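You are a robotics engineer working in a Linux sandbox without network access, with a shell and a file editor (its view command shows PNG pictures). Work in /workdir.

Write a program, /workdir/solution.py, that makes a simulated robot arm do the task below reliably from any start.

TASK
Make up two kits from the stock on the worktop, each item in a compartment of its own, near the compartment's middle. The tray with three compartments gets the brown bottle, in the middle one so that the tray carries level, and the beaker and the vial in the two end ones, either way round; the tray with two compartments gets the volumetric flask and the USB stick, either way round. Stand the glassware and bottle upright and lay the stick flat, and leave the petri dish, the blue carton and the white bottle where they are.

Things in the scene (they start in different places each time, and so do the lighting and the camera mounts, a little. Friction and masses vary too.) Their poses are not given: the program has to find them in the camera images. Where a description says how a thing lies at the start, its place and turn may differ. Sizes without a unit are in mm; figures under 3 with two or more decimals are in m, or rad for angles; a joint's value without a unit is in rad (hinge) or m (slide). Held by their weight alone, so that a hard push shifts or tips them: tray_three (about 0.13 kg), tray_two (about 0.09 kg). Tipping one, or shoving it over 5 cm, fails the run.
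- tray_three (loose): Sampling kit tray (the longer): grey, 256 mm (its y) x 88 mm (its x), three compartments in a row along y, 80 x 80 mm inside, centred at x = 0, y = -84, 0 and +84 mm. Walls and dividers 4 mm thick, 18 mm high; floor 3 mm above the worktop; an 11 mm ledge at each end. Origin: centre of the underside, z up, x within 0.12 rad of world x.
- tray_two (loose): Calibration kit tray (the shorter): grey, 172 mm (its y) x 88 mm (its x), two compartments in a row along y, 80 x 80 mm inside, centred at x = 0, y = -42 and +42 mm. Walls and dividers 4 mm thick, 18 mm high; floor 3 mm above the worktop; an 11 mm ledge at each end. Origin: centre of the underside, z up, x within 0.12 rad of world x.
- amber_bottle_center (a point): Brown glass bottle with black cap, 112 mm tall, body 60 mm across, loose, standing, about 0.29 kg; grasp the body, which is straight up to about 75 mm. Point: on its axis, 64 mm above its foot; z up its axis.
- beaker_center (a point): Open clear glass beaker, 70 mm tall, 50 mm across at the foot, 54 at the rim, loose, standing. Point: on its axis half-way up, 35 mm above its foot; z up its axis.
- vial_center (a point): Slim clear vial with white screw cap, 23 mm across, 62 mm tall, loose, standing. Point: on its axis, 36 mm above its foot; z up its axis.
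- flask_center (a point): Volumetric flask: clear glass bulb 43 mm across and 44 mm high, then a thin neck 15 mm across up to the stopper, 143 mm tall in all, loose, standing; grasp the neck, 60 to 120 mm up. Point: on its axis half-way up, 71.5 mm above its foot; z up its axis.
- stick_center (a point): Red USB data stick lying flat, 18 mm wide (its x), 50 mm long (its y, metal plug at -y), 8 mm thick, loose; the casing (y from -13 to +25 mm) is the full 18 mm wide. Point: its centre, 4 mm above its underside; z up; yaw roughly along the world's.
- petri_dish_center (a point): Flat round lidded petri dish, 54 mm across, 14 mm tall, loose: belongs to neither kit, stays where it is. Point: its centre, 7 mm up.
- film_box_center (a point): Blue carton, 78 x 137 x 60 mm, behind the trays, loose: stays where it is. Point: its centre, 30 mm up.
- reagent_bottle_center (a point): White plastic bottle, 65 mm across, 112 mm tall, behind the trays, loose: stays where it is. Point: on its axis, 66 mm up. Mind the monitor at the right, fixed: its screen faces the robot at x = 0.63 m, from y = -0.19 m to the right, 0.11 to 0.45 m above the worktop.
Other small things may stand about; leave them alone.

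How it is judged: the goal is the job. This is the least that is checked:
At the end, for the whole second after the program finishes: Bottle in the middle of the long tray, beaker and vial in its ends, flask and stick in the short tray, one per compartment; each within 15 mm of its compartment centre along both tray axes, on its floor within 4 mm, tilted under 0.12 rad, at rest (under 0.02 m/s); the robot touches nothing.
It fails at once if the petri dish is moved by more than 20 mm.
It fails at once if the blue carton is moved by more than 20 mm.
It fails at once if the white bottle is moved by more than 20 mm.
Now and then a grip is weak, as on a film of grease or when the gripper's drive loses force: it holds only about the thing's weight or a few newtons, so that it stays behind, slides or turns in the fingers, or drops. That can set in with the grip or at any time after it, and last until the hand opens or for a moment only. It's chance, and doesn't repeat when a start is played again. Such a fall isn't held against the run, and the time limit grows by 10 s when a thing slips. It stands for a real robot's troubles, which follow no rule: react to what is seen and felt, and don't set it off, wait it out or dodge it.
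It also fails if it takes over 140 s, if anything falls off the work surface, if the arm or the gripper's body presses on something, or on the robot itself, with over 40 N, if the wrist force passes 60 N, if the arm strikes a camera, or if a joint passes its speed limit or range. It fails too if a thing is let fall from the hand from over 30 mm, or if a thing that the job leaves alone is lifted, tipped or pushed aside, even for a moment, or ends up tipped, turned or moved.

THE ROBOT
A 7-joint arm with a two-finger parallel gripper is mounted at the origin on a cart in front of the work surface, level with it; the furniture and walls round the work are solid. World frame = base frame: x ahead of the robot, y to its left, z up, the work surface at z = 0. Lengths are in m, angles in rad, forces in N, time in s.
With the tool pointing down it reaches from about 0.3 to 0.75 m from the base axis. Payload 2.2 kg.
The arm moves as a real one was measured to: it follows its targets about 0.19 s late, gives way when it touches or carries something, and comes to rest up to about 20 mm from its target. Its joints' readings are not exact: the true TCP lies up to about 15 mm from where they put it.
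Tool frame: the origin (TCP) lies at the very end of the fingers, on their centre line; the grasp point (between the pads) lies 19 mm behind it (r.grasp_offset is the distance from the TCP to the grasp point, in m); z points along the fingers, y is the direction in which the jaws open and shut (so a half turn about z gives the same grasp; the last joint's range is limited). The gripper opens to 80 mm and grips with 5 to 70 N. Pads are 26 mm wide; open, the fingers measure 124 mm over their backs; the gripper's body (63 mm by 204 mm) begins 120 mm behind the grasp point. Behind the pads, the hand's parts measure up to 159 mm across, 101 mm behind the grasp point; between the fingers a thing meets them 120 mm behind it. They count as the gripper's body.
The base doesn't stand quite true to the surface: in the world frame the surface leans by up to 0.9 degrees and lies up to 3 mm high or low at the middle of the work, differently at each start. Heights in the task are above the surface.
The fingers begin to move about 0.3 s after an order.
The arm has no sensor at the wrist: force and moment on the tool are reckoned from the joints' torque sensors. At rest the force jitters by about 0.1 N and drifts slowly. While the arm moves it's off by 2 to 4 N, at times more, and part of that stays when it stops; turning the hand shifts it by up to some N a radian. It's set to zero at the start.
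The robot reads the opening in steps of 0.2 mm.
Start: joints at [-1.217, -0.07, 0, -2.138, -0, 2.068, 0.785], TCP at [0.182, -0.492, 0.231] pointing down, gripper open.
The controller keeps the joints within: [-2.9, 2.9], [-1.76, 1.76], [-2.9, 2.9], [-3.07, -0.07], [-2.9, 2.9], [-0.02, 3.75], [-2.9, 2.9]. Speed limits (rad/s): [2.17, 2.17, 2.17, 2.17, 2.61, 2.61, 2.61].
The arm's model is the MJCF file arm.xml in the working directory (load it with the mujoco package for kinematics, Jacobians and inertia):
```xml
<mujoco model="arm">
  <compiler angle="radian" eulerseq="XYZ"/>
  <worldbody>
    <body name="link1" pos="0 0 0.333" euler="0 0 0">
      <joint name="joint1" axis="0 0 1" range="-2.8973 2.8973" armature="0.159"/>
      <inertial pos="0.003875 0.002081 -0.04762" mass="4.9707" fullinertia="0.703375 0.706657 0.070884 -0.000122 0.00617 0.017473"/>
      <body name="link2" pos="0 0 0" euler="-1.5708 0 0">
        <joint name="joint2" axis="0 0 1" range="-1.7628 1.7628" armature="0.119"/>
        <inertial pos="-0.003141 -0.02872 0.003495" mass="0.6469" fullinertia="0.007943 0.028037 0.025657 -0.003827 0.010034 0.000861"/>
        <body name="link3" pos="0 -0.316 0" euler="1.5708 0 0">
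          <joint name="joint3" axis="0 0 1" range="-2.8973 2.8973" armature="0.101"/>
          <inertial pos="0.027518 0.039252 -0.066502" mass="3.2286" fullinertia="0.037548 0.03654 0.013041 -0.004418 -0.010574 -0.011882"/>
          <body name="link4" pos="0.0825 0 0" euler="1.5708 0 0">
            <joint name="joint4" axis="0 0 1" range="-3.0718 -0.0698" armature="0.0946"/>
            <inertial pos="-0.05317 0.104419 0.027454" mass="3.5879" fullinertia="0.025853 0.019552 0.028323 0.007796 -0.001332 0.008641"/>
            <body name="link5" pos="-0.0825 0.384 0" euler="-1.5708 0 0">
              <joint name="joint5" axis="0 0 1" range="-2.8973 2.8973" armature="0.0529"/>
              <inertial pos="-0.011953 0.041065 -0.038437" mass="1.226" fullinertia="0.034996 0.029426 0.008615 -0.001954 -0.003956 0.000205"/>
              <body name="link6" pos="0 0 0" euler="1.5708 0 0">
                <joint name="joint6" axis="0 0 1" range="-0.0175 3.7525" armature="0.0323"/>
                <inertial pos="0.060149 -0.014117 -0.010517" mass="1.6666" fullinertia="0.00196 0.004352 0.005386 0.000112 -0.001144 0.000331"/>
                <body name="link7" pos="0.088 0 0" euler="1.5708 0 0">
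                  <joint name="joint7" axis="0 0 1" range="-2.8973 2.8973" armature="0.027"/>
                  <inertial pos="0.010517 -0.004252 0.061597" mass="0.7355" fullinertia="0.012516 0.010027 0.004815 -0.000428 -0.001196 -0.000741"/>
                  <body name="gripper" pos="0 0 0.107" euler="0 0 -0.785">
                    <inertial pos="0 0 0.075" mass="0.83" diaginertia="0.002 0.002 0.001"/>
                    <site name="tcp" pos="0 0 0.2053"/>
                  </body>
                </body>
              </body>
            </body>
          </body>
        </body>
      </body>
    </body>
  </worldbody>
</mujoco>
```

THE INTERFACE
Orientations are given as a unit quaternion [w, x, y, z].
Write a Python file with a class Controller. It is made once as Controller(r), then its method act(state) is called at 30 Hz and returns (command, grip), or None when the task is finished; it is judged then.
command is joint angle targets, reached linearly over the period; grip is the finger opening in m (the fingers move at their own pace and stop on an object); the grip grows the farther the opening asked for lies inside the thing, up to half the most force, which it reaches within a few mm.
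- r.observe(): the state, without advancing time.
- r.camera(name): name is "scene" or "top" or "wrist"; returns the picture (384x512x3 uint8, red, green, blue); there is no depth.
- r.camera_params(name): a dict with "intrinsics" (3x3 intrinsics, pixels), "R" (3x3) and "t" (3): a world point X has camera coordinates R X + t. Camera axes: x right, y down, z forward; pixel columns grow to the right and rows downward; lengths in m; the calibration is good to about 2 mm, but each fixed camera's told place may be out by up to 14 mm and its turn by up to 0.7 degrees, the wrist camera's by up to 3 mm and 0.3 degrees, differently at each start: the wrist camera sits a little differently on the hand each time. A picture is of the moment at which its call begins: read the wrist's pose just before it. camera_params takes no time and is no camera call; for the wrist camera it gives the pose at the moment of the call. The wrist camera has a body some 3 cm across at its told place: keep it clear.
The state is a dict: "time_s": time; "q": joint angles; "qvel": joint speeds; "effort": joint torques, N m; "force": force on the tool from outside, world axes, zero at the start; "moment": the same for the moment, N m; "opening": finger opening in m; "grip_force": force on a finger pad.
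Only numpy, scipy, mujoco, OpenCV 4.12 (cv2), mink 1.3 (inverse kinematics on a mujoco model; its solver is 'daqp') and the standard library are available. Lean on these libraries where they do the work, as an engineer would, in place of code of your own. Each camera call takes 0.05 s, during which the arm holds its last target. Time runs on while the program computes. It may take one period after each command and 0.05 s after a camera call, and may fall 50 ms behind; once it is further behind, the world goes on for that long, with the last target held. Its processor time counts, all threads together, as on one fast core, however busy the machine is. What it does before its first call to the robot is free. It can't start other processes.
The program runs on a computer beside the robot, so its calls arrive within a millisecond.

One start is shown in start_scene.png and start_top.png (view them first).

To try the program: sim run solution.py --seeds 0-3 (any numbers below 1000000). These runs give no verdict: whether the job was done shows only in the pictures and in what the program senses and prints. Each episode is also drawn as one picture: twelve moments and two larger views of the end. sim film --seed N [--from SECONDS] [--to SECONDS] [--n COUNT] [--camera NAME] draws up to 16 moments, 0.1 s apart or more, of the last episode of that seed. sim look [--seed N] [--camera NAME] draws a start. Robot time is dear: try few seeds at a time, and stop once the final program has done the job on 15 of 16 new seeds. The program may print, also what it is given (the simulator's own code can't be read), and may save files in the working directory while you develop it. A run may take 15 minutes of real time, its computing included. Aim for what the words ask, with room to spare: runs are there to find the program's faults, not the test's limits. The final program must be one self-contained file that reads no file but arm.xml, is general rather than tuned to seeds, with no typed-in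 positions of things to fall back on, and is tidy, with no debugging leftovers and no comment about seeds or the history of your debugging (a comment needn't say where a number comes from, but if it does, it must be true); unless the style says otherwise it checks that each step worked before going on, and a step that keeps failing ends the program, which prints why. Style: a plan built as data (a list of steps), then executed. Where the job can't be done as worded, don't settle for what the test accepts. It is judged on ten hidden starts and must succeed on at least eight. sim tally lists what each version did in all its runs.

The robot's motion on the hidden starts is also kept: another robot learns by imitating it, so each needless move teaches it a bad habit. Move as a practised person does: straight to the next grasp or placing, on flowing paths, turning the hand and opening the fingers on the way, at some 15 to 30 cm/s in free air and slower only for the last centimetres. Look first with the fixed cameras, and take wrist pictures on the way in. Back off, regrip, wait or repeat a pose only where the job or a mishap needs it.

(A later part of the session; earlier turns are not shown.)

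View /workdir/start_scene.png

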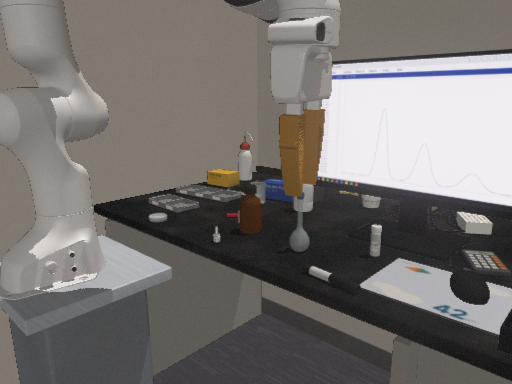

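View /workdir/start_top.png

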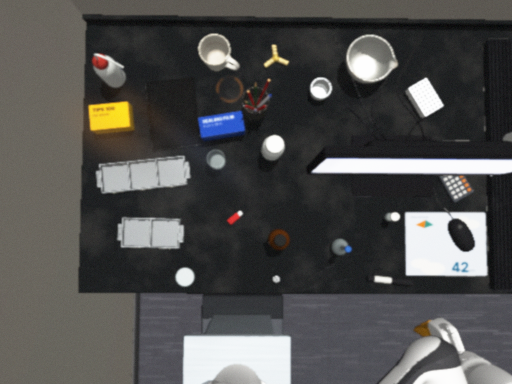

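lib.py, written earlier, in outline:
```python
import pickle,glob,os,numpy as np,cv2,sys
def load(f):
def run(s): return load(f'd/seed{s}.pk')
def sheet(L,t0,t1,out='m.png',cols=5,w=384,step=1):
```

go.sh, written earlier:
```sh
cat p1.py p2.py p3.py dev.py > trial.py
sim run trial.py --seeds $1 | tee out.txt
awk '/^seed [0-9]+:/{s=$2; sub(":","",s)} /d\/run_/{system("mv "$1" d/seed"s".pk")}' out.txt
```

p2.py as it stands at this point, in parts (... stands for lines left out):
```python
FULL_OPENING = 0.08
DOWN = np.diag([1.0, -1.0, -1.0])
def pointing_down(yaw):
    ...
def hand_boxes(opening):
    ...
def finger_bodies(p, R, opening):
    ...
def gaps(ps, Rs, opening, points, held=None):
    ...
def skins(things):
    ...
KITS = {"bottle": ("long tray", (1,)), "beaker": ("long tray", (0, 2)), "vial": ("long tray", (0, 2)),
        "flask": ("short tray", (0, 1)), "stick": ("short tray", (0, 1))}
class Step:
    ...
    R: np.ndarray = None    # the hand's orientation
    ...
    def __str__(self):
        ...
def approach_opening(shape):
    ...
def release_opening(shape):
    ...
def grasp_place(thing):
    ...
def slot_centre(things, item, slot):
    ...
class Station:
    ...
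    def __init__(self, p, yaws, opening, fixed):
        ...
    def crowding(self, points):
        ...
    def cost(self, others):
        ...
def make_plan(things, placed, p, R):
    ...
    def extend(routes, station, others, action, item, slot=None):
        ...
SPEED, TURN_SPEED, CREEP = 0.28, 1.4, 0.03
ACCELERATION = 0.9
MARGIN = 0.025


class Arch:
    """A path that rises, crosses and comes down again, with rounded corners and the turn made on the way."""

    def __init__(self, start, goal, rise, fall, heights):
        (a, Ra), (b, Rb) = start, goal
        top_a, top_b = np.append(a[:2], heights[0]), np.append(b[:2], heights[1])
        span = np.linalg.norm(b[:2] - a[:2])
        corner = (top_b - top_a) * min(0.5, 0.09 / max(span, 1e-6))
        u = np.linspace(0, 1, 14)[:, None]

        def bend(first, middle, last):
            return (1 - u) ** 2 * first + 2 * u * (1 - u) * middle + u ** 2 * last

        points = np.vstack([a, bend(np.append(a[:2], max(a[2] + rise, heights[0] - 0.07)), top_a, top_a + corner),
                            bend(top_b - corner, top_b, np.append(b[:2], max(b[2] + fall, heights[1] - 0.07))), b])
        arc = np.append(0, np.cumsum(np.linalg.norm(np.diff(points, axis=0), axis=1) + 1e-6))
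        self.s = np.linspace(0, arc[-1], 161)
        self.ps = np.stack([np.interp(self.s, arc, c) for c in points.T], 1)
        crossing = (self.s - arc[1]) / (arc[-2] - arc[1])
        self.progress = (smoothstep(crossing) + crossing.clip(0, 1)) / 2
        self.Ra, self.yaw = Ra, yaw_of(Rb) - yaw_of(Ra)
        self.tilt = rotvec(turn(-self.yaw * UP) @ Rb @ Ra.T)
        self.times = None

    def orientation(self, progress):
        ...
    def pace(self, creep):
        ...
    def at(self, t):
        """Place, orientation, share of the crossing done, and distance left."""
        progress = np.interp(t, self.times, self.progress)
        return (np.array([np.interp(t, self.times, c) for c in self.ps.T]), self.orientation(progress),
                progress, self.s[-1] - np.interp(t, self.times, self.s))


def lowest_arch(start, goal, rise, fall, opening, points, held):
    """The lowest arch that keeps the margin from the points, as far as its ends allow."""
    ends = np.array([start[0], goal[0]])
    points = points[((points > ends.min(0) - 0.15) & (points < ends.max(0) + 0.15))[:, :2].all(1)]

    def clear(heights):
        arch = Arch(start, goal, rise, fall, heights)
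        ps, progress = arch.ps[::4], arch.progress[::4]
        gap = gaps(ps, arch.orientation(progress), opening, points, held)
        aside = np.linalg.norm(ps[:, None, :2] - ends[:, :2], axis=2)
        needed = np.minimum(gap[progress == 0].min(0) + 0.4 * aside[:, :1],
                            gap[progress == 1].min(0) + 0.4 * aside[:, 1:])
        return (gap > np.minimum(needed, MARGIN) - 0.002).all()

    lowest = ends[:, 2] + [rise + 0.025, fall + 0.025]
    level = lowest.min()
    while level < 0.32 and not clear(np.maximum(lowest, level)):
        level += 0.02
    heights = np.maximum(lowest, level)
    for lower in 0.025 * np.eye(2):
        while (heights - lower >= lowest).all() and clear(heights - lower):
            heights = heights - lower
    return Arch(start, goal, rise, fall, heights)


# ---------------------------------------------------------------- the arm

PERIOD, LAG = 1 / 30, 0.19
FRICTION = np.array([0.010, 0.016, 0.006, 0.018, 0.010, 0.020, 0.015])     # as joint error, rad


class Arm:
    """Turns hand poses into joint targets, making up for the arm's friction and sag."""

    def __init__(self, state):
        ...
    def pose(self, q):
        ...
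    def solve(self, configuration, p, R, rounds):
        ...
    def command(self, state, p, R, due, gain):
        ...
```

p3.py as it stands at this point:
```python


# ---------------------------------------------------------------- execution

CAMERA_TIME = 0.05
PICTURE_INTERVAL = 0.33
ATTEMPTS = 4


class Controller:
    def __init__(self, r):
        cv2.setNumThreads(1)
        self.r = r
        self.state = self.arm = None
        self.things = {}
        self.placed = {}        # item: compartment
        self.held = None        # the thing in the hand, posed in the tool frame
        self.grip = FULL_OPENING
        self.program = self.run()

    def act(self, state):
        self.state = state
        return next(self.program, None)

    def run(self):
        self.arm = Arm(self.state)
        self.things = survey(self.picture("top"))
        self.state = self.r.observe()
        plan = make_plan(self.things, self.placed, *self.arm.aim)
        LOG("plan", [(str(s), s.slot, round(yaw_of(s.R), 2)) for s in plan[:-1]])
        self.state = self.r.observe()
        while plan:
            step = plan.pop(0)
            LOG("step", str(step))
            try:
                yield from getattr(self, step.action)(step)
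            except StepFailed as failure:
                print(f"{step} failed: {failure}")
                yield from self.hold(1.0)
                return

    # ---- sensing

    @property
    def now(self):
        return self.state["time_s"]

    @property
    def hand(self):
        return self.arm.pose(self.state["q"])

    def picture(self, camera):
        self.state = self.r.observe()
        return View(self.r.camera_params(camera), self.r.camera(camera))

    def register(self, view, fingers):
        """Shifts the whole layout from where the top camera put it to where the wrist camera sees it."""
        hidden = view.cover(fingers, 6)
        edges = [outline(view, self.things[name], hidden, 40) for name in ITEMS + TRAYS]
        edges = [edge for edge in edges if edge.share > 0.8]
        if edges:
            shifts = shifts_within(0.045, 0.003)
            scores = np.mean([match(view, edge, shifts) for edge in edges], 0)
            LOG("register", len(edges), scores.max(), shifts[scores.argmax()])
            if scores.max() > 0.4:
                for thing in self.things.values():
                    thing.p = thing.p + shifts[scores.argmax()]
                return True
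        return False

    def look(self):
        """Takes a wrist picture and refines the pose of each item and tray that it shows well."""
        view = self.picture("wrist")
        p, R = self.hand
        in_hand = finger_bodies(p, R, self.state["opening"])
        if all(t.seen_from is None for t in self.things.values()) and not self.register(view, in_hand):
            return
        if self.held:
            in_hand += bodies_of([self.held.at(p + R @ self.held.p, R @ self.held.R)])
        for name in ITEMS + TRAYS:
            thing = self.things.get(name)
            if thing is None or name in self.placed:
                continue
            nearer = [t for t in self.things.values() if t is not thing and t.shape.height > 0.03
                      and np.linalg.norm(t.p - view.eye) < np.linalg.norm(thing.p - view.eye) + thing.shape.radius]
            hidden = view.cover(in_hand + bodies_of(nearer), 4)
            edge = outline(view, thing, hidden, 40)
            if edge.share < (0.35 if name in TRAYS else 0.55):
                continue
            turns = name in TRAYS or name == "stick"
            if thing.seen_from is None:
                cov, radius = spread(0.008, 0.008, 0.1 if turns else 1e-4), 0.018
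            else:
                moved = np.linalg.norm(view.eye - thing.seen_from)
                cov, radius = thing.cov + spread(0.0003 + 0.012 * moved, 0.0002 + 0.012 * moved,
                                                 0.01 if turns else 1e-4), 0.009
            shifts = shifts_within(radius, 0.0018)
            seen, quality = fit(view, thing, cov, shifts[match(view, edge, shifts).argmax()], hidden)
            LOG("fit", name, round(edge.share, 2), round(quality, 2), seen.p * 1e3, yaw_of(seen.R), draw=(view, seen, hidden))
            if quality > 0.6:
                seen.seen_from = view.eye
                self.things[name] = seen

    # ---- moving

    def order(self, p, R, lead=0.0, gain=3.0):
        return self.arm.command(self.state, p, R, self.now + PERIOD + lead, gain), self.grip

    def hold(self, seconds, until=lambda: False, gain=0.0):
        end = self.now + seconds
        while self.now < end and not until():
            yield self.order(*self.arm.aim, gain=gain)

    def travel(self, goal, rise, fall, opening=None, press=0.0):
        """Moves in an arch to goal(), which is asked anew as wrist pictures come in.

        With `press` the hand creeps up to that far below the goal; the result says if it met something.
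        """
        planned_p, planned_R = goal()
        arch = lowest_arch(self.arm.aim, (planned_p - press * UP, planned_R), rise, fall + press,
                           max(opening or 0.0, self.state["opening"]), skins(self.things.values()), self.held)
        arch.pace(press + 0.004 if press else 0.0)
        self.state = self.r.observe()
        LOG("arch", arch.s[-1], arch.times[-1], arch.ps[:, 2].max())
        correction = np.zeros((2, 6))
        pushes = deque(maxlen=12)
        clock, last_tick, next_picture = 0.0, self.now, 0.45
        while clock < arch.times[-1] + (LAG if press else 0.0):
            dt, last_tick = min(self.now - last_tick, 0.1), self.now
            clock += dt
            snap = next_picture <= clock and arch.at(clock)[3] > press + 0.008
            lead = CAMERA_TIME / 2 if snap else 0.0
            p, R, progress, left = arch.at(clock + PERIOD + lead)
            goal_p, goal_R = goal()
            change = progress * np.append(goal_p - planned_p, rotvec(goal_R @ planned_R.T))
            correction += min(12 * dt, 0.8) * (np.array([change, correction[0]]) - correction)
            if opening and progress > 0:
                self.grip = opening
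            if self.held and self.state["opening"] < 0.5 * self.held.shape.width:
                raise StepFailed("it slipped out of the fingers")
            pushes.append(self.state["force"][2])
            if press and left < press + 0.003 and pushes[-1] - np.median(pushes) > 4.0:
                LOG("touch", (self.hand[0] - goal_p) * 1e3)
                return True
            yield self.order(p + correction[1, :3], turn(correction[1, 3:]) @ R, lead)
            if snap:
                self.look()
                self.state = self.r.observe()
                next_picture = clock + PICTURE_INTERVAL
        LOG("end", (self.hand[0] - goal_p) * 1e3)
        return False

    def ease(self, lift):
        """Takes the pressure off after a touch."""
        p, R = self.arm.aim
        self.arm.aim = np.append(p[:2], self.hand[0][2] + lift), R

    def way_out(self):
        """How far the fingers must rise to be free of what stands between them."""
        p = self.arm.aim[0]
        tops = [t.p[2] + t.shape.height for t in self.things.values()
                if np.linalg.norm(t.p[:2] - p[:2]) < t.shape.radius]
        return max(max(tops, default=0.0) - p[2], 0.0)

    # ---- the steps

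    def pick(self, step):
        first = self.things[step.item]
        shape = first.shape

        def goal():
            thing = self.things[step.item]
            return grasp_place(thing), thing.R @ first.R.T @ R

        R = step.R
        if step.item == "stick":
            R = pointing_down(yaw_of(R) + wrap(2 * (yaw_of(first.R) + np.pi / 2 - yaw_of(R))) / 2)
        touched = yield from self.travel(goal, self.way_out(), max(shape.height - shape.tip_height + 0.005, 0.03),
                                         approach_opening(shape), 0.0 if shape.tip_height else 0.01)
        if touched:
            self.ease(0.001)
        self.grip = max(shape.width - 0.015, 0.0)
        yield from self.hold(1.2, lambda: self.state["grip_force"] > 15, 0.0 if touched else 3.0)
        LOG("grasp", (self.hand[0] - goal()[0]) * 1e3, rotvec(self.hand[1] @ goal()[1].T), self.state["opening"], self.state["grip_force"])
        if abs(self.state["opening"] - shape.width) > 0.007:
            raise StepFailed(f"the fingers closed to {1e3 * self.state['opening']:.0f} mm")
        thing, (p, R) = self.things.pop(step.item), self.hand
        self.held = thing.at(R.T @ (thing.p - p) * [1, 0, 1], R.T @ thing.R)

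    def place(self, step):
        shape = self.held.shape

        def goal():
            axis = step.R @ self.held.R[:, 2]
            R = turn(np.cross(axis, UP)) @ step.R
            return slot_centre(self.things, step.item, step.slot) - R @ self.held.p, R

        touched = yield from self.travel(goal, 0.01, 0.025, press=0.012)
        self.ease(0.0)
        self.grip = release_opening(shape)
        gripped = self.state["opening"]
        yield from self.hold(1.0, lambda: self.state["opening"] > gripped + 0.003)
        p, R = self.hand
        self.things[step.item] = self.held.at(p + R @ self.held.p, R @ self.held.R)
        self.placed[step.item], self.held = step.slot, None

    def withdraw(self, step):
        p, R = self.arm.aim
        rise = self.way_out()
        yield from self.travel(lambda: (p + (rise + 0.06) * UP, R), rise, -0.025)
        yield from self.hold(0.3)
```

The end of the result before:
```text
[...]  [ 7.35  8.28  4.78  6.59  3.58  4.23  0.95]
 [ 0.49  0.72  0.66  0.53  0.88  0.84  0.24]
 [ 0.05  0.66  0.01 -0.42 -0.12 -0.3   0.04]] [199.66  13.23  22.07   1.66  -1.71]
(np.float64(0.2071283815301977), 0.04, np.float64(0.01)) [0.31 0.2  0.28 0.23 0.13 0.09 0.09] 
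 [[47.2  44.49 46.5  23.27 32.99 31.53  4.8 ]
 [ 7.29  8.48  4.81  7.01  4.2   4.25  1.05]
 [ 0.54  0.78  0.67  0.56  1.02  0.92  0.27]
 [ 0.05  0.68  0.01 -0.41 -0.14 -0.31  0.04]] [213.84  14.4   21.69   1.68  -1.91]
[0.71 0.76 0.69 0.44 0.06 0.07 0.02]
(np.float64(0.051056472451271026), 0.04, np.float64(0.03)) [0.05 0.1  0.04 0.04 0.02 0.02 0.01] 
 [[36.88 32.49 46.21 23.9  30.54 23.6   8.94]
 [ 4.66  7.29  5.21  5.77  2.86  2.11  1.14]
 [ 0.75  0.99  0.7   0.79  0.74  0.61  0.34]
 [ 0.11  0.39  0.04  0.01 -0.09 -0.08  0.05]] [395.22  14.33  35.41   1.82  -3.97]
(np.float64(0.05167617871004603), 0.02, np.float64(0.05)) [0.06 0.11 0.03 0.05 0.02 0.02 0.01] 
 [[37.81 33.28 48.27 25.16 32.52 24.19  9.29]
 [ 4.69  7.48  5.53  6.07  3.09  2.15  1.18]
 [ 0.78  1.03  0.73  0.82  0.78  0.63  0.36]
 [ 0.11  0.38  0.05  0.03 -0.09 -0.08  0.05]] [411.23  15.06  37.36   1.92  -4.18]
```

```bash
cd /workdir; cat > ed.py <<'E'
def sub(f,*pairs):
    s=open(f).read()
    for a,b in zip(pairs[::2],pairs[1::2]):
        assert s.count(a)==1,(s.count(a),a); s=s.replace(a,b)
    open(f,'w').write(s)
def between(f,a,b,new):
    s=open(f).read(); i=s.index(a); j=s.index(b,i) if b else len(s); open(f,'w').write(s[:i]+new+s[j:])
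E
python - <<'E'
from ed import *
between('p2.py','PERIOD, LAG =',None,'''PERIOD = 1 / 30
# The arm's servo, as fitted to a recording of its motion: a delay, springs and dampers at the
# joints and at the flange, dry friction, and some weight that it does not make up for.
DELAY = 0.07
JOINT_SPRING, FLANGE_SPRING = np.diag([38, 33, 48, 25, 32, 24, 9.3]), np.diag([410] * 3 + [15] * 3)
JOINT_DAMPER, FLANGE_DAMPER = np.diag([4.7, 7.5, 5.5, 6.1, 3.1, 2.15, 1.2]), np.diag([37] * 3 + [1.9] * 3)
FRICTION = np.array([0.78, 1.03, 0.73, 0.82, 0.78, 0.63, 0.36])
SAG_WEIGHT = 4.5
PREVIEW = 0.07      # the wanted motion is differentiated over this much time either way
LAG = DELAY + PREVIEW


class Arm:
    """Turns hand poses into the joint targets that make the soft arm follow them."""

    def __init__(self, state):
        self.model = mujoco.MjModel.from_xml_path("arm.xml")
        self.data = mujoco.MjData(self.model)
        self.configuration = mink.Configuration(self.model)
        self.hand = mink.FrameTask("tcp", "site", position_cost=1.0, orientation_cost=0.5)
        self.elbow = mink.PostureTask(self.model, cost=[0, 0, 0.3, 0, 0, 0, 0])
        self.elbow.set_target(np.zeros(7))
        self.limits = [mink.ConfigurationLimit(self.model, min_distance_from_limits=0.06)]
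        self.aim = self.pose(state["q"])
        self.history = deque([(state["time_s"], np.array(state["q"]))], maxlen=15)
        self.trim = np.zeros(7)
        self.load = 0.0

    def pose(self, q):
        self.data.qpos[:] = q
        mujoco.mj_kinematics(self.model, self.data)
        site = self.data.site("tcp")
        return site.xpos.copy(), site.xmat.reshape(3, 3).copy()

    def solve(self, q, p, R, rounds=2):
        self.configuration.update(q)
        self.hand.set_target(mink.SE3.from_rotation_and_translation(mink.SO3.from_matrix(R), p))
        for _ in range(rounds):
            step = mink.solve_ik(self.configuration, [self.hand, self.elbow], 1.0, "daqp",
                                 damping=1e-4, limits=self.limits)
            self.configuration.integrate_inplace(step, 1.0)
        return self.configuration.q

    def wanted(self, t):
        times, qs = zip(*self.history)
        return np.array([np.interp(t, times, q) for q in np.transpose(qs)]).T

    def stretch(self, q, speed, acceleration):
        """How far ahead of q the targets must lie for the servo to drive this motion."""
        self.data.qpos[:], self.data.qvel[:] = q, 0.0
        mujoco.mj_forward(self.model, self.data)
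        J, inertial = np.zeros((6, 7)), np.zeros(7)
        mujoco.mj_jacBody(self.model, self.data, J[:3], J[3:], self.model.body("gripper").id)
        mujoco.mj_mulM(self.model, self.data, inertial, acceleration)
        torque = (inertial + (JOINT_DAMPER + J.T @ FLANGE_DAMPER @ J) @ speed
                  + 0.9 * FRICTION * np.tanh(speed / 0.015) + J[2] * (SAG_WEIGHT + self.load))
        return np.linalg.solve(JOINT_SPRING + J.T @ FLANGE_SPRING @ J, torque)

    def command(self, state, p, R, due, feedback):
        """Joint targets for the pose that is due at the given time."""
        last_time, last_q = self.history[-1]
        dt = max(due - last_time, PERIOD / 2)
        step = self.solve(last_q, p, R) - last_q
        self.history.append((last_time + dt, last_q + step / max(1.0, np.abs(step).max() / (1.8 * dt))))
        self.aim = p, R
        before, q, after = self.wanted(last_time + dt - PREVIEW * np.array([2, 1, 0]))
        error = feedback * (self.wanted(state["time_s"] - LAG) - state["q"])
        self.trim = np.clip(self.trim + 3.0 * min(dt, 0.06) * error, -0.04, 0.04)
        target = q + self.trim + 0.4 * error + self.stretch(
            q, (after - before) / (2 * PREVIEW), (after - 2 * q + before) / PREVIEW ** 2)
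        return np.clip(target, *(self.model.jnt_range + [0.02, -0.02]).T)
''')
sub('p2.py','def __init__(self, start, goal, rise, fall, heights):','def __init__(self, start, goal, rise, fall, heights, bow):',
'''top_a, top_a + corner),
''','''top_a, top_a + corner),
                            np.linspace(top_a + corner, top_b - corner, 20),
''',
'''        arc = np.append(0, np.cumsum(np.linalg.norm(np.diff(points''','''        across = np.linalg.norm(points[:, :2] - a[:2], axis=1) / max(span, 1e-6)
        points[:, 0] -= 4 * bow * across * (1 - across)
        arc = np.append(0, np.cumsum(np.linalg.norm(np.diff(points''',
'''        crossing = (self.s - arc[1]) / (arc[-2] - arc[1])
        self.progress = (smoothstep(crossing) + crossing.clip(0, 1)) / 2
''','''        self.progress = smoothstep((self.s - arc[1]) / (arc[-2] - arc[1]))
''')
between('p2.py','def lowest_arch','    level = lowest.min()','''def lowest_arch(start, goal, rise, fall, opening, obstacles, held, margin):
    """The lowest arch that keeps the margin from the obstacle points, as far as its ends allow."""
    ends = np.array([start[0], goal[0]])
    obstacles = obstacles[((obstacles > ends.min(0) - 0.2) & (obstacles < ends.max(0) + 0.2))[:, :2].all(1)]

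    def clear(heights, points=obstacles):
        arch = Arch(start, goal, rise, fall, heights, bow)
        ps, progress = arch.ps[::4], arch.progress[::4]
        gap = gaps(ps, arch.orientation(progress), opening, points, held)
        aside = np.linalg.norm(ps[:, None, :2] - ends[:, :2], axis=2)
        needed = np.minimum(gap[progress == 0].min(initial=1) + 0.4 * aside[:, :1],
                            gap[progress == 1].min(initial=1) + 0.4 * aside[:, 1:])
        return (gap > np.minimum(needed, margin) - 0.002).all()

    lowest = ends[:, 2] + [rise + 0.025, fall + 0.025]
    bow = 0.0       # towards the robot, round the monitor
    while bow < 0.07 and not clear(np.maximum(lowest, 0.15), MONITOR):
        bow += 0.02
''')
sub('p2.py','    return Arch(start, goal, rise, fall, heights)','    return Arch(start, goal, rise, fall, heights, bow)','level < 0.32','level < 0.26',
'''def gaps(''','''def fingertips(p, R, opening):
    """The wedge-shaped ends of the fingers, as a thing to be found in the wrist camera's picture."""
    y = 500 * opening
    wedge = np.vstack([grid((-13, 13), (y, y + 2), [0]), grid((-13, 13), (y, y + 20), [-40])])
    return Thing("fingertips", Shape([Part(wedge * [1, side, 1], AMBER) for side in (1, -1)], None, 0, 0), p, R)


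def gaps(''')
sub('p3.py','''        return View(self.r.camera_params(camera), self.r.camera(camera))
''','''        view = View(self.r.camera_params(camera), self.r.camera(camera))
        if camera == "wrist":
            view.t += self.mount_error
        return view

    def calibrate(self):
        """Corrects the wrist camera's told place by where it sees the fingertips."""
        view = self.picture("wrist")
        tips = fingertips(*self.hand, self.state["opening"])
        hidden = view.cover([body[[2, 3, 0, 1]] for body in np.array(bodies_of([tips]))[:, 4:]], 12)
        shifts = shifts_within(0.005, 0.001)
        shift = shifts[match(view, outline(view, tips, hidden), shifts).argmax()]
        seen, quality = fit(view, tips, spread(0.003, 0.002), shift, hidden, (3, 2, 2))
        LOG("calib", quality, view.R @ (seen.p - tips.p) * 1e3, draw=(view, seen, hidden))
        if quality > 0.6:
            self.mount_error = view.R @ (seen.p - tips.p)
''','''        self.grip = FULL_OPENING
''','''        self.grip = FULL_OPENING
        self.mount_error = np.zeros(3)
        self.registered = False
''','''"top"))
''','''"top"))
        self.calibrate()
''','''                return True
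        return False

    def look''','''                self.registered = True

    def look''','''        if all(t.seen_from is None for t in self.things.values()) and not self.register(view, in_hand):
''','''        if not self.registered:
            self.register(view, in_hand)
        if not self.registered:
''','lead=0.0, gain=3.0','lead=0.0, feedback=True','lead, gain), self.grip','lead, feedback), self.grip','False, gain=0.0','False, feedback=False','gain=gain','feedback=feedback','0.0 if touched else 3.0','not touched',
'skins(self.things.values()), self.held)','skins(self.things.values()), self.held,\n                           MARGIN if self.registered else 2 * MARGIN)',
'''R.T @ thing.R)
''','''R.T @ thing.R)
        self.arm.load = 2.8 if step.item == "bottle" else 0.0
''','''        self.ease(0.0)
''','''        self.ease(0.0)
        self.arm.load = 0.0
''')
E
time bash go.sh 1; python -c "
from lib import *
L=run(1); print('\n'.join(L['ev'])); sheet(L,0,19,cols=6,w=320);trace(L,0,7,3)"
```

View /workdir/m.png

```text
seed 1: ran (34.67 s, 0.13 s of it while the program computed)
  peaks (forces smoothed over 0.04 s; joint_speed as a share of its limit): {'wrist_N': 10.18, 'joint_speed': 0.51}
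  printed:
    d/run_217588838.pk
seed 1 drawn, picture: /workdir/pics/film_4_1.png
1 run
0.13 calib 0.947 [-1.755  1.696  0.379]
0.18 plan [('pick stick', None, 0.77), ('place stick', 0, -0.11), ('pick flask', None, -0.26), ('place flask', 1, -0.26), ('pick bottle', None, -0.26), ('place bottle', 1, -0.26), ('pick beaker', None, -0.79), ('place beaker', 0, -1.05), ('pick vial', None, -1.05), ('place vial', 2, -1.05)]
0.23 step pick stick
0.23 arch 0.418 2.811 0.233
1.08 register 1 0.855 [ 0.009 -0.033  0.   ]
1.08 fit stick 1.000 0.960 [ 468.118 -405.704   -3.968] -0.789
1.43 fit stick 0.750 0.960 [ 468.864 -405.511   -5.213] -0.789
1.78 fit stick 1.000 0.980 [ 469.285 -405.942   -4.73 ] -0.790
2.13 fit stick 1.000 0.890 [ 469.051 -406.427   -3.927] -0.789
2.52 touch [0.549 1.378 8.317]
3.15 grasp [ 0.889  1.066 11.078] [-0.001 -0.001  0.003] 0.015 34.997
3.15 step place stick
3.15 arch 0.806 4.006 0.157
4.00 fit beaker 0.900 0.860 [ 380.36  -253.319   -2.065] 0.000
4.35 fit vial 1.000 0.720 [ 400.154 -160.143    0.673] -0.000
4.70 fit bottle 1.000 0.480 [467.733 -58.639   1.072] -0.000
4.70 fit flask 1.000 0.270 [587.975 -95.419   0.501] -0.000
5.05 fit flask 1.000 0.660 [592.377 -88.911   5.1  ] 0.000
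5.40 fit vial 0.820 0.910 [ 403.572 -160.25    -0.991] 0.000
5.40 fit flask 0.930 0.370 [593.66  -89.296   6.765] 0.000
5.40 fit short tray 0.590 1.000 [596.092 210.849  -1.185] -0.097
5.75 fit short tray 0.860 1.000 [597.409 212.104  -2.5  ] -0.098
6.10 fit short tray 0.730 1.000 [596.247 214.246  -1.304] -0.095
7.35 end [ 0.987 -0.118 -7.013]
7.72 step pick flask
7.72 arch 0.478 2.310 0.174
8.22 fit short tray 0.680 1.000 [595.97  214.525  -1.248] -0.094
8.57 fit short tray 0.860 1.000 [597.758 212.156  -2.087] -0.096
8.92 fit flask 0.930 0.480 [593.751 -90.103   6.561] 0.000
8.92 fit short tray 0.500 1.000 [597.176 210.907  -2.585] -0.098
9.27 fit flask 0.930 0.540 [592.181 -90.035   3.748] 0.000
9.27 fit short tray 0.360 0.720 [595.977 209.567  -3.579] -0.103
9.62 fit flask 1.000 0.440 [592.533 -89.711   3.583] -0.000
10.07 end [-0.283 -1.421  1.599]
10.70 grasp [ 0.171 -0.534  0.997] [-0.002 -0.001  0.002] 0.011 35.035
10.70 step place flask
10.70 arch 0.406 2.508 0.118
11.55 fit bottle 0.600 0.640 [471.95  -62.273  -3.678] 0.000
11.55 fit short tray 0.410 0.950 [595.486 211.334  -3.399] -0.101
11.90 fit short tray 0.680 1.000 [596.637 213.204  -2.768] -0.097
12.25 fit short tray 0.820 0.950 [597.921 213.734  -2.099] -0.095
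12.67 touch [-0.491  1.125  6.861]
13.03 step pick bottle
13.03 arch 0.541 2.536 0.188
13.53 fit short tray 0.770 1.000 [598.655 213.793  -1.664] -0.094
13.88 fit short tray 0.910 1.000 [599.75  212.664  -1.616] -0.096
14.23 fit bottle 0.810 0.750 [476.965 -60.603   1.647] -0.000
14.23 fit long tray 0.380 1.000 [463.758 276.057  -3.493] 0.077
14.23 fit short tray 0.860 1.000 [598.335 212.413  -1.614] -0.096
14.58 fit bottle 0.750 0.720 [476.361 -60.135   1.437] 0.000
14.58 fit vial 0.680 0.970 [ 405.045 -158.875    0.33 ] 0.000
14.58 fit short tray 0.500 0.880 [596.755 212.188  -1.809] -0.099
14.93 fit bottle 1.000 0.660 [474.767 -59.49    3.081] 0.000
15.28 fit bottle 1.000 0.590 [474.089 -57.882   3.887] -0.000
15.63 end [-0.225 -0.564  1.666]
16.23 grasp [-0.19  -0.249  0.285] [-0.    -0.    -0.001] 0.056 34.998
16.23 step place bottle
16.23 arch 0.402 2.491 0.081
16.73 fit vial 0.620 0.900 [ 404.99  -154.558    3.436] -0.000
17.43 fit short tray 0.360 0.610 [596.599 217.01   -3.123] -0.097
17.78 fit long tray 0.620 0.970 [463.116 280.908  -3.712] 0.078
17.78 fit short tray 0.410 0.400 [597.452 217.069  -2.987] -0.098
18.17 touch [-1.301 -0.864  6.743]
18.53 step pick beaker
18.53 arch 0.711 3.134 0.142
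19.03 fit long tray 0.710 0.970 [463.827 281.068  -3.421] 0.077
19.03 fit short tray 0.410 0.600 [598.782 218.331  -1.181] -0.095
19.38 fit long tray 0.760 0.920 [464.911 280.904  -3.094] 0.076
19.38 fit short tray 0.450 0.430 [597.239 217.684  -0.844] -0.095
19.73 fit long tray 0.410 0.950 [463.894 280.715  -2.886] 0.074
20.08 fit vial 0.620 1.000 [ 408.114 -153.703    6.326] -0.000
20.43 fit beaker 0.620 0.860 [ 388.758 -252.634   -0.12 ] 0.000
20.43 fit vial 1.000 0.700 [ 403.865 -156.262    6.895] -0.000
20.78 fit beaker 1.000 0.800 [ 387.344 -250.466    2.473] -0.000
20.78 fit vial 1.000 0.820 [ 402.236 -155.027   10.145] -0.000
21.13 fit beaker 1.000 0.830 [ 385.692 -249.694    3.613] -0.000
21.72 end [-0.668 -1.103  1.856]
22.35 grasp [-0.042 -0.403  0.551] [-0.    -0.001 -0.   ] 0.049 34.918
22.35 step place beaker
22.35 arch 0.599 3.229 0.138
23.55 fit vial 1.000 0.780 [ 403.058 -154.792    9.582] -0.000
23.90 fit vial 0.620 0.680 [ 404.605 -155.206    9.016] -0.000
24.25 fit short tray 0.390 0.950 [597.332 218.031  -1.265] -0.091
24.60 fit short tray 0.390 0.950 [597.918 218.793  -0.161] -0.093
25.02 touch [-0.039  1.758  5.342]
25.38 step pick vial
25.38 arch 0.461 2.270 0.102
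25.88 fit long tray 0.450 0.810 [463.409 281.899  -2.134] 0.076
26.23 fit short tray 0.390 1.000 [597.46  218.323  -0.533] -0.091
26.93 fit vial 1.000 0.740 [ 404.132 -153.621   10.995] -0.000
27.28 fit vial 1.000 0.820 [ 403.294 -153.25    13.07 ] 0.000
27.70 end [-0.301 -0.166  1.192]
28.33 grasp [-0.259 -0.166 -0.359] [ 0.  0. -0.] 0.019 35.129
28.33 step place vial
28.33 arch 0.732 3.723 0.170
29.88 fit short tray 0.570 0.930 [598.782 217.084   0.286] -0.090
30.23 fit long tray 0.450 0.960 [466.109 281.632  -1.092] 0.078
30.23 fit short tray 0.590 1.000 [600.709 217.699   1.726] -0.093
30.58 fit long tray 0.520 0.920 [467.766 281.963  -1.216] 0.074
30.58 fit short tray 0.410 1.000 [601.799 218.804   2.194] -0.095
30.93 fit long tray 0.380 0.940 [466.717 281.928  -0.788] 0.077
31.40 touch [ 0.837  1.43  13.352]
31.77 step withdraw
31.77 arch 0.128 1.150 0.140
32.27 fit long tray 0.480 0.890 [466.391 281.902  -0.682] 0.078
32.62 fit long tray 0.520 0.870 [466.981 281.94   -0.531] 0.074
32.97 end [-0.812 -0.193 -5.022]
0.23 [ 181.1 -490.4  225.7] err [-0.2 -0.1 -1.1] [-0. -0. -0.] F [-0.2  0.1 -0.1] op 80.5 gf 0.0 trim [0 0 0 0 0 0 0] 213ms
0.33 [ 181.1 -490.3  225.7] err [-0.2 -0.1 -1.1] [-0. -0. -0.] F [-0.1  0.3 -0.1] op 80.5 gf 0.0 trim [ 0  0  0  0  0 -1  0] 0ms
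0.43 [ 181.6 -490.1  227.3] err [0.4 0.2 0.5] [1. 0. 1.] F [-0.8  1.5 -1.1] op 80.5 gf 0.0 trim [ 0 -1  0  1  0 -1  0] 0ms
0.53 [ 189.  -487.3  231.7] err [6.  2.3 1. ] [1. 1. 6.] F [-2.  -0.6  2.1] op 80.5 gf 0.0 trim [-1 -1  0  0  0 -1  0] 0ms
0.63 [ 205.5 -480.3  228.8] err [10.3  4.1 -3.3] [ 2.  1. 23.] F [-1.3  2.4  0.6] op 74.3 gf 0.0 trim [-1 -2  0  0  0 -1  0] 0ms
0.78 [ 238.1 -467.   212.7] err [11.7  4.2 -4.8] [ 1. -0. 58.] F [-0.   2.7  0.6] op 59.8 gf 0.0 trim [-2 -3  0 -3  0  2 -1] 7ms
0.88 [ 258.2 -458.4  199.3] err [10.   3.5 -4.5] [ 1. -1. 62.] F [ 1.4  2.6 -0.4] op 49.9 gf 0.0 trim [-2 -3  0 -5 -1  3 -2] 0ms
0.98 [ 274.8 -451.   186.8] err [ 8.5  3.4 -4.6] [ 1. -2. 64.] F [1.3 1.8 0.9] op 43.2 gf 0.0 trim [-1 -3  0 -6 -1  5 -3] 0ms
1.13 [ 297.5 -440.8  169.8] err [ 7.8  3.6 -5.3] [ 2. -2. 68.] F [1.1 3.2 1.6] op 42.0 gf 0.0 trim [-1 -3  0 -6 -3  5 -3] 18ms
1.23 [ 312.  -434.6  159.8] err [ 7.9  3.7 -5.3] [ 2. -3. 68.] F [ 1.2  4.5 -0.7] op 42.0 gf 0.0 trim [-1 -3  0 -6 -4  5 -2] 0ms
1.33 [ 326.5 -432.9  150.2] err [ 8.5 -0.4 -5.2] [ 2. -3. 67.] F [2.  2.9 1.7] op 42.0 gf 0.0 trim [-1 -4  0 -7 -5  5 -2] 0ms
1.48 [ 349.1 -433.8  135.7] err [ 7.4  1.9 -4. ] [ 1. -4. 69.] F [1.2 3.8 2.8] op 42.0 gf 0.0 trim [-1 -2  0 -5 -7  5 -1] 17ms
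1.58 [ 364.  -430.8  125.8] err [ 7.5  3.  -3.9] [ 1. -4. 68.] F [ 1.2  5.9 -0.7] op 42.0 gf 0.0 trim [-1 -1  0 -4 -9  5  0] 1ms
1.68 [ 379.4 -427.7  115. ] err [ 7.9  2.3 -4.5] [ 1. -3. 67.] F [ 0.1  5.2 -0.3] op 42.0 gf 0.0 trim [ -1   0   0  -3 -10   5   0] 0ms
1.83 [ 404.8 -421.5   96.1] err [ 8.9  2.7 -6. ] [ 1. -2. 69.] F [-1.2  5.2  1.1] op 42.0 gf 0.0 trim [ -1   2   0  -3 -11   5   1] 13ms
1.93 [ 424.2 -415.5   80.9] err [10.4  3.5 -8. ] [ 1. -1. 68.] F [ 0.8  6.9 -0.3] op 42.0 gf 0.0 trim [ -1   1   0  -3 -12   5   2] 0ms
2.03 [ 444.4 -410.1   64. ] err [10.2  2.4 -8.7] [ 0. -1. 52.] F [0.6 8.2 0.3] op 42.0 gf 0.0 trim [ -1   1   0  -3 -12   5   1] 0ms
2.18 [ 467.2 -404.    37.9] err [ 4.7  0.8 -7.3] [-0. -0. 15.] F [0.4 6.7 0.2] op 42.0 gf 0.0 trim [  0   2   0  -2 -12   6   1] 19ms
2.28 [ 471.8 -402.1   22.9] err [ 0.6  0.4 -6.4] [0. 0. 4.] F [-1.3  8.  -0.1] op 42.0 gf 0.0 trim [  0   3   0  -2 -12   6   2] 1ms
2.38 [ 472.2 -402.1   12.1] err [ 0.2  0.7 -5. ] [1. 1. 4.] F [-0.4  9.5 -0.7] op 42.0 gf 0.0 trim [  0   3   0  -2 -12   6   2] 1ms
2.48 [ 472.2 -402.     5.1] err [ 0.2  1.3 -4. ] [0. 0. 3.] F [-1.3  7.8  4.1] op 42.0 gf 2.6 trim [ -1   3   0  -1 -12   5   3] 1ms
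2.58 [ 473.  -402.7    5.3] err [1.1 0.9 1.5] [-1. -1.  3.] F [-0.4  8.3  2.7] op 42.0 gf 1.2 trim [ -1   3   0  -1 -12   5   3] 0ms
2.68 [ 473.2 -402.9    7.8] err [1.4 0.7 7.7] [-2. -2.  3.] F [-0.4  6.8  0.5] op 42.0 gf 0.0 trim [ -1   3   0  -1 -12   5   3] 0ms
2.78 [ 473.1 -402.8    7.8] err [1.2 0.8 2.4] [-1. -2.  3.] F [-0.9  8.7 -0.9] op 42.0 gf 0.0 trim [ -1   3   0  -1 -12   5   3] 0ms
2.88 [ 472.8 -402.6    7.2] err [0.9 1.  1.8] [-1. -1.  3.] F [-0.5  7.7 -0.1] op 38.6 gf 0.0 trim [ -1   3   0  -1 -12   5   3] 0ms
2.98 [ 472.8 -402.5    7.2] err [0.9 1.  1.8] [-1. -1.  3.] F [-1.   7.9 -0.1] op 29.6 gf 0.0 trim [ -1   3   0  -1 -12   5   3] 1ms
3.08 [ 472.8 -402.6    7.2] err [0.9 1.  1.8] [-1. -1.  3.] F [-1.   8.1  0.5] op 19.7 gf 0.0 trim [ -1   3   0  -1 -12   5   3] 0ms
3.18 [ 472.8 -402.5    7.1] err [0.9 1.1 1.8] [-1. -1.  3.] F [-0.8  8.2  0.4] op 15.3 gf 35.0 trim [ -1   3   0  -1 -12   5   3] 1ms
3.28 [ 472.8 -402.6    7.3] err [1.  1.  1.9] [-1. -1.  3.] F [-0.9  8.3 -0.2] op 13.1 gf 29.7 trim [ -2   5   0  -1 -12   6   3] 0ms
3.38 [ 472.9 -402.6    9.6] err [1.  1.  2.2] [-1. -1.  3.] F [-1.7  7.3 -0.7] op 13.4 gf 27.4 trim [ -3   5   0   0 -12   5   3] 0ms
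3.48 [ 472.8 -402.5   19.4] err [0.9 1.1 4.4] [-0. -0.  3.] F [ 1.3  7.9 -3.6] op 13.4 gf 27.4 trim [ -3   4   0   0 -12   4   3] 1ms
3.58 [ 473.1 -402.9   39.8] err [1.2 0.7 7.6] [0. 0. 3.] F [-0.6  8.4 -3.7] op 13.4 gf 27.4 trim [ -4   2   0   0 -12   2   4] 0ms
3.73 [ 473.8 -401.6   83. ] err [ 1.8  1.6 11.1] [-0. -0. -4.] F [ 0.7  5.6 -1.4] op 13.4 gf 27.4 trim [ -5  -3   0  -2 -12  -1   3] 1ms
3.83 [ 473.8 -391.6  110.6] err [ 1.4  4.6 11.9] [-1. -2. -9.] F [-1.   4.9  0.9] op 13.4 gf 27.4 trim [ -4  -4   0  -4 -12  -1   3] 0ms
3.93 [ 474.6 -371.1  129.6] err [1.1 8.2 9.2] [ -1.  -2. -14.] F [0.9 6.2 1. ] op 13.4 gf 27.4 trim [ -3  -5   0  -6 -12   0   3] 0ms
4.08 [ 478.2 -328.   140.1] err [ 1.5 13.1  3.8] [  0.   1. -20.] F [ 0.7  6.7 -1.8] op 13.4 gf 27.4 trim [ -2  -6   0  -9 -12   2   3] 1ms
4.18 [ 481.3 -298.   140.5] err [ 1.8 15.4  1.2] [  1.   2. -18.] F [ 1.1  5.4 -0.6] op 13.4 gf 27.4 trim [ -3  -6   0 -10 -12   4   2] 0ms
4.28 [ 484.4 -270.1  140.2] err [ 1.8 15.5 -0.4] [  1.   3. -21.] F [-1.6  8.3 -0.4] op 13.4 gf 27.4 trim [ -3  -6   0 -10 -12   4   1] 0ms
4.43 [ 489.6 -229.7  141.3] err [ 1.6 14.3 -1.2] [  1.   2. -28.] F [ 0.9  6.3 -1.7] op 13.4 gf 27.4 trim [ -4  -7   0 -10 -12   4   1] 1ms
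4.53 [ 493.8 -203.1  143.1] err [ 1.6 13.2 -0.6] [  1.   2. -26.] F [ 0.2  5.8 -0.1] op 13.4 gf 27.4 trim [ -4  -8   0 -10 -12   4   1] 0ms
4.63 [ 498.4 -176.4  145.2] err [ 1.8 12.3  0.2] [  1.   1. -28.] F [0.9 5.7 0.2] op 13.4 gf 27.4 trim [ -3  -9   0 -10 -12   4   1] 0ms
4.78 [ 506.8 -134.2  147.7] err [ 2.9 13.2  1. ] [  0.  -1. -32.] F [ 1.2  4.6 -1.7] op 13.4 gf 27.4 trim [ -2  -9   0 -11 -13   4   2] 0ms
4.88 [ 512.7 -106.1  148.8] err [ 3.3 13.8  0.9] [ -0.  -2. -27.] F [1.2 5.  0.9] op 13.4 gf 27.4 trim [ -2  -9   0 -11 -13   4   2] 0ms
4.98 [517.9 -79.  149.6] err [ 2.8 13.5  0.4] [  0.  -1. -28.] F [-0.1  3.4  1. ] op 13.4 gf 27.4 trim [ -2  -8   0 -10 -13   4   2] 0ms
5.13 [526.6 -38.4 151.8] err [ 2.2 13.2  0.8] [  0.  -0. -30.] F [ 2.   4.5 -0.1] op 13.4 gf 27.4 trim [ -1  -7   0  -9 -13   3   2] 0ms
5.23 [533.4 -11.6 153.5] err [ 2.4 12.9  1.3] [  0.  -1. -26.] F [1.  7.3 0.1] op 13.4 gf 27.4 trim [ -1  -6   0  -8 -13   3   2] 0ms
5.33 [540.7  14.9 154.9] err [ 2.8 12.3  1.5] [  0.  -1. -24.] F [ 0.8  4.1 -0.3] op 13.4 gf 27.4 trim [  0  -5  -1  -6 -13   3   3] 0ms
5.48 [552.8  55.8 156.7] err [ 3.7 12.7  1.5] [  1.  -1. -23.] F [1.4 4.9 0.2] op 13.4 gf 27.4 trim [  1  -3  -1  -5 -13   3   3] 0ms
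5.58 [561.1  83.1 156.8] err [ 4.1 13.3  0.5] [  1.  -1. -18.] F [-0.8  2.9  0. ] op 13.4 gf 27.4 trim [  1  -3  -1  -5 -14   3   3] 1ms
5.68 [574.3 112.4 153.5] err [ 8.2 15.  -2.2] [  1.  -1. -15.] F [2.1 5.1 1.4] op 13.4 gf 27.4 trim [  1  -3  -1  -5 -14   3   4] 0ms
5.83 [590.5 150.  135.1] err [ 4.   8.9 -8.2] [  0.   0. -11.] F [3.4 7.1 2.5] op 13.4 gf 27.4 trim [  3  -1  -1  -4 -14   2   5] 1ms
5.93 [595.1 164.6 111.7] err [  1.3   4.7 -11.5] [-0.  2. -6.] F [2.7 6.  1.1] op 13.4 gf 27.4 trim [  3  -1  -1  -4 -14   3   5] 0ms
6.03 [597.2 170.5  83.7] err [  0.2   2.6 -12.9] [-0.  2. -0.] F [2.4 5.1 2. ] op 13.4 gf 27.4 trim [  3   0  -1  -4 -14   5   5] 0ms
6.18 [598.  171.5  48.5] err [-0.5  2.  -9.2] [0. 1. 1.] F [ 1.8  4.4 -1.8] op 13.4 gf 27.4 trim [  1   0  -1  -5 -15   7   4] 0ms
6.28 [597.7 171.4  33.8] err [-1.   1.8 -7.7] [-0.  2.  1.] F [ 0.2  5.8 -2. ] op 13.4 gf 27.4 trim [  1  -1  -1  -6 -15   7   4] 0ms
6.38 [597.6 171.5  25.3] err [-0.9  1.5 -5.1] [-0.  2.  2.] F [1.3 4.  0.9] op 13.4 gf 27.4 trim [  0  -2  -1  -6 -15   7   4] 1ms
6.48 [598.  171.6  20.8] err [ 0.1  0.3 -3.2] [0. 0. 2.] F [ 4.4  3.8 -1.1] op 13.4 gf 27.4 trim [  0  -2  -1  -6 -15   7   4] 0ms
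6.58 [598.2 171.6  17.9] err [ 0.5 -0.1 -1.4] [ 1. -0.  2.] F [2.9 5.6 0.4] op 13.4 gf 27.4 trim [  0  -2  -1  -6 -15   7   5] 0ms
6.68 [598.3 171.7  15.3] err [ 0.7 -0.2 -0.3] [ 1. -1.  2.] F [1.5 5.3 1.1] op 13.4 gf 27.4 trim [  0  -2  -1  -7 -16   7   6] 0ms
6.78 [598.2 171.6  12.2] err [ 0.6 -0.2 -0.4] [ 1. -1.  2.] F [2.6 5.4 1. ] op 13.4 gf 27.4 trim [  1  -2  -1  -7 -16   8   7] 1ms
6.88 [598.  171.6   8.7] err [ 0.4 -0.3 -0.9] [ 1. -0.  2.] F [2.5 5.3 0.5] op 13.4 gf 27.4 trim [  1  -2  -1  -8 -16   8   8] 0ms
6.98 [598.1 171.6   6.6] err [ 0.5 -0.3  0. ] [ 1. -1.  2.] F [3.7 5.3 3.8] op 14.1 gf 27.4 trim [  1  -1  -1  -8 -16   9   8] 0ms

real	1m4.653s
user	0m0.031s
sys	0m0.020s
```

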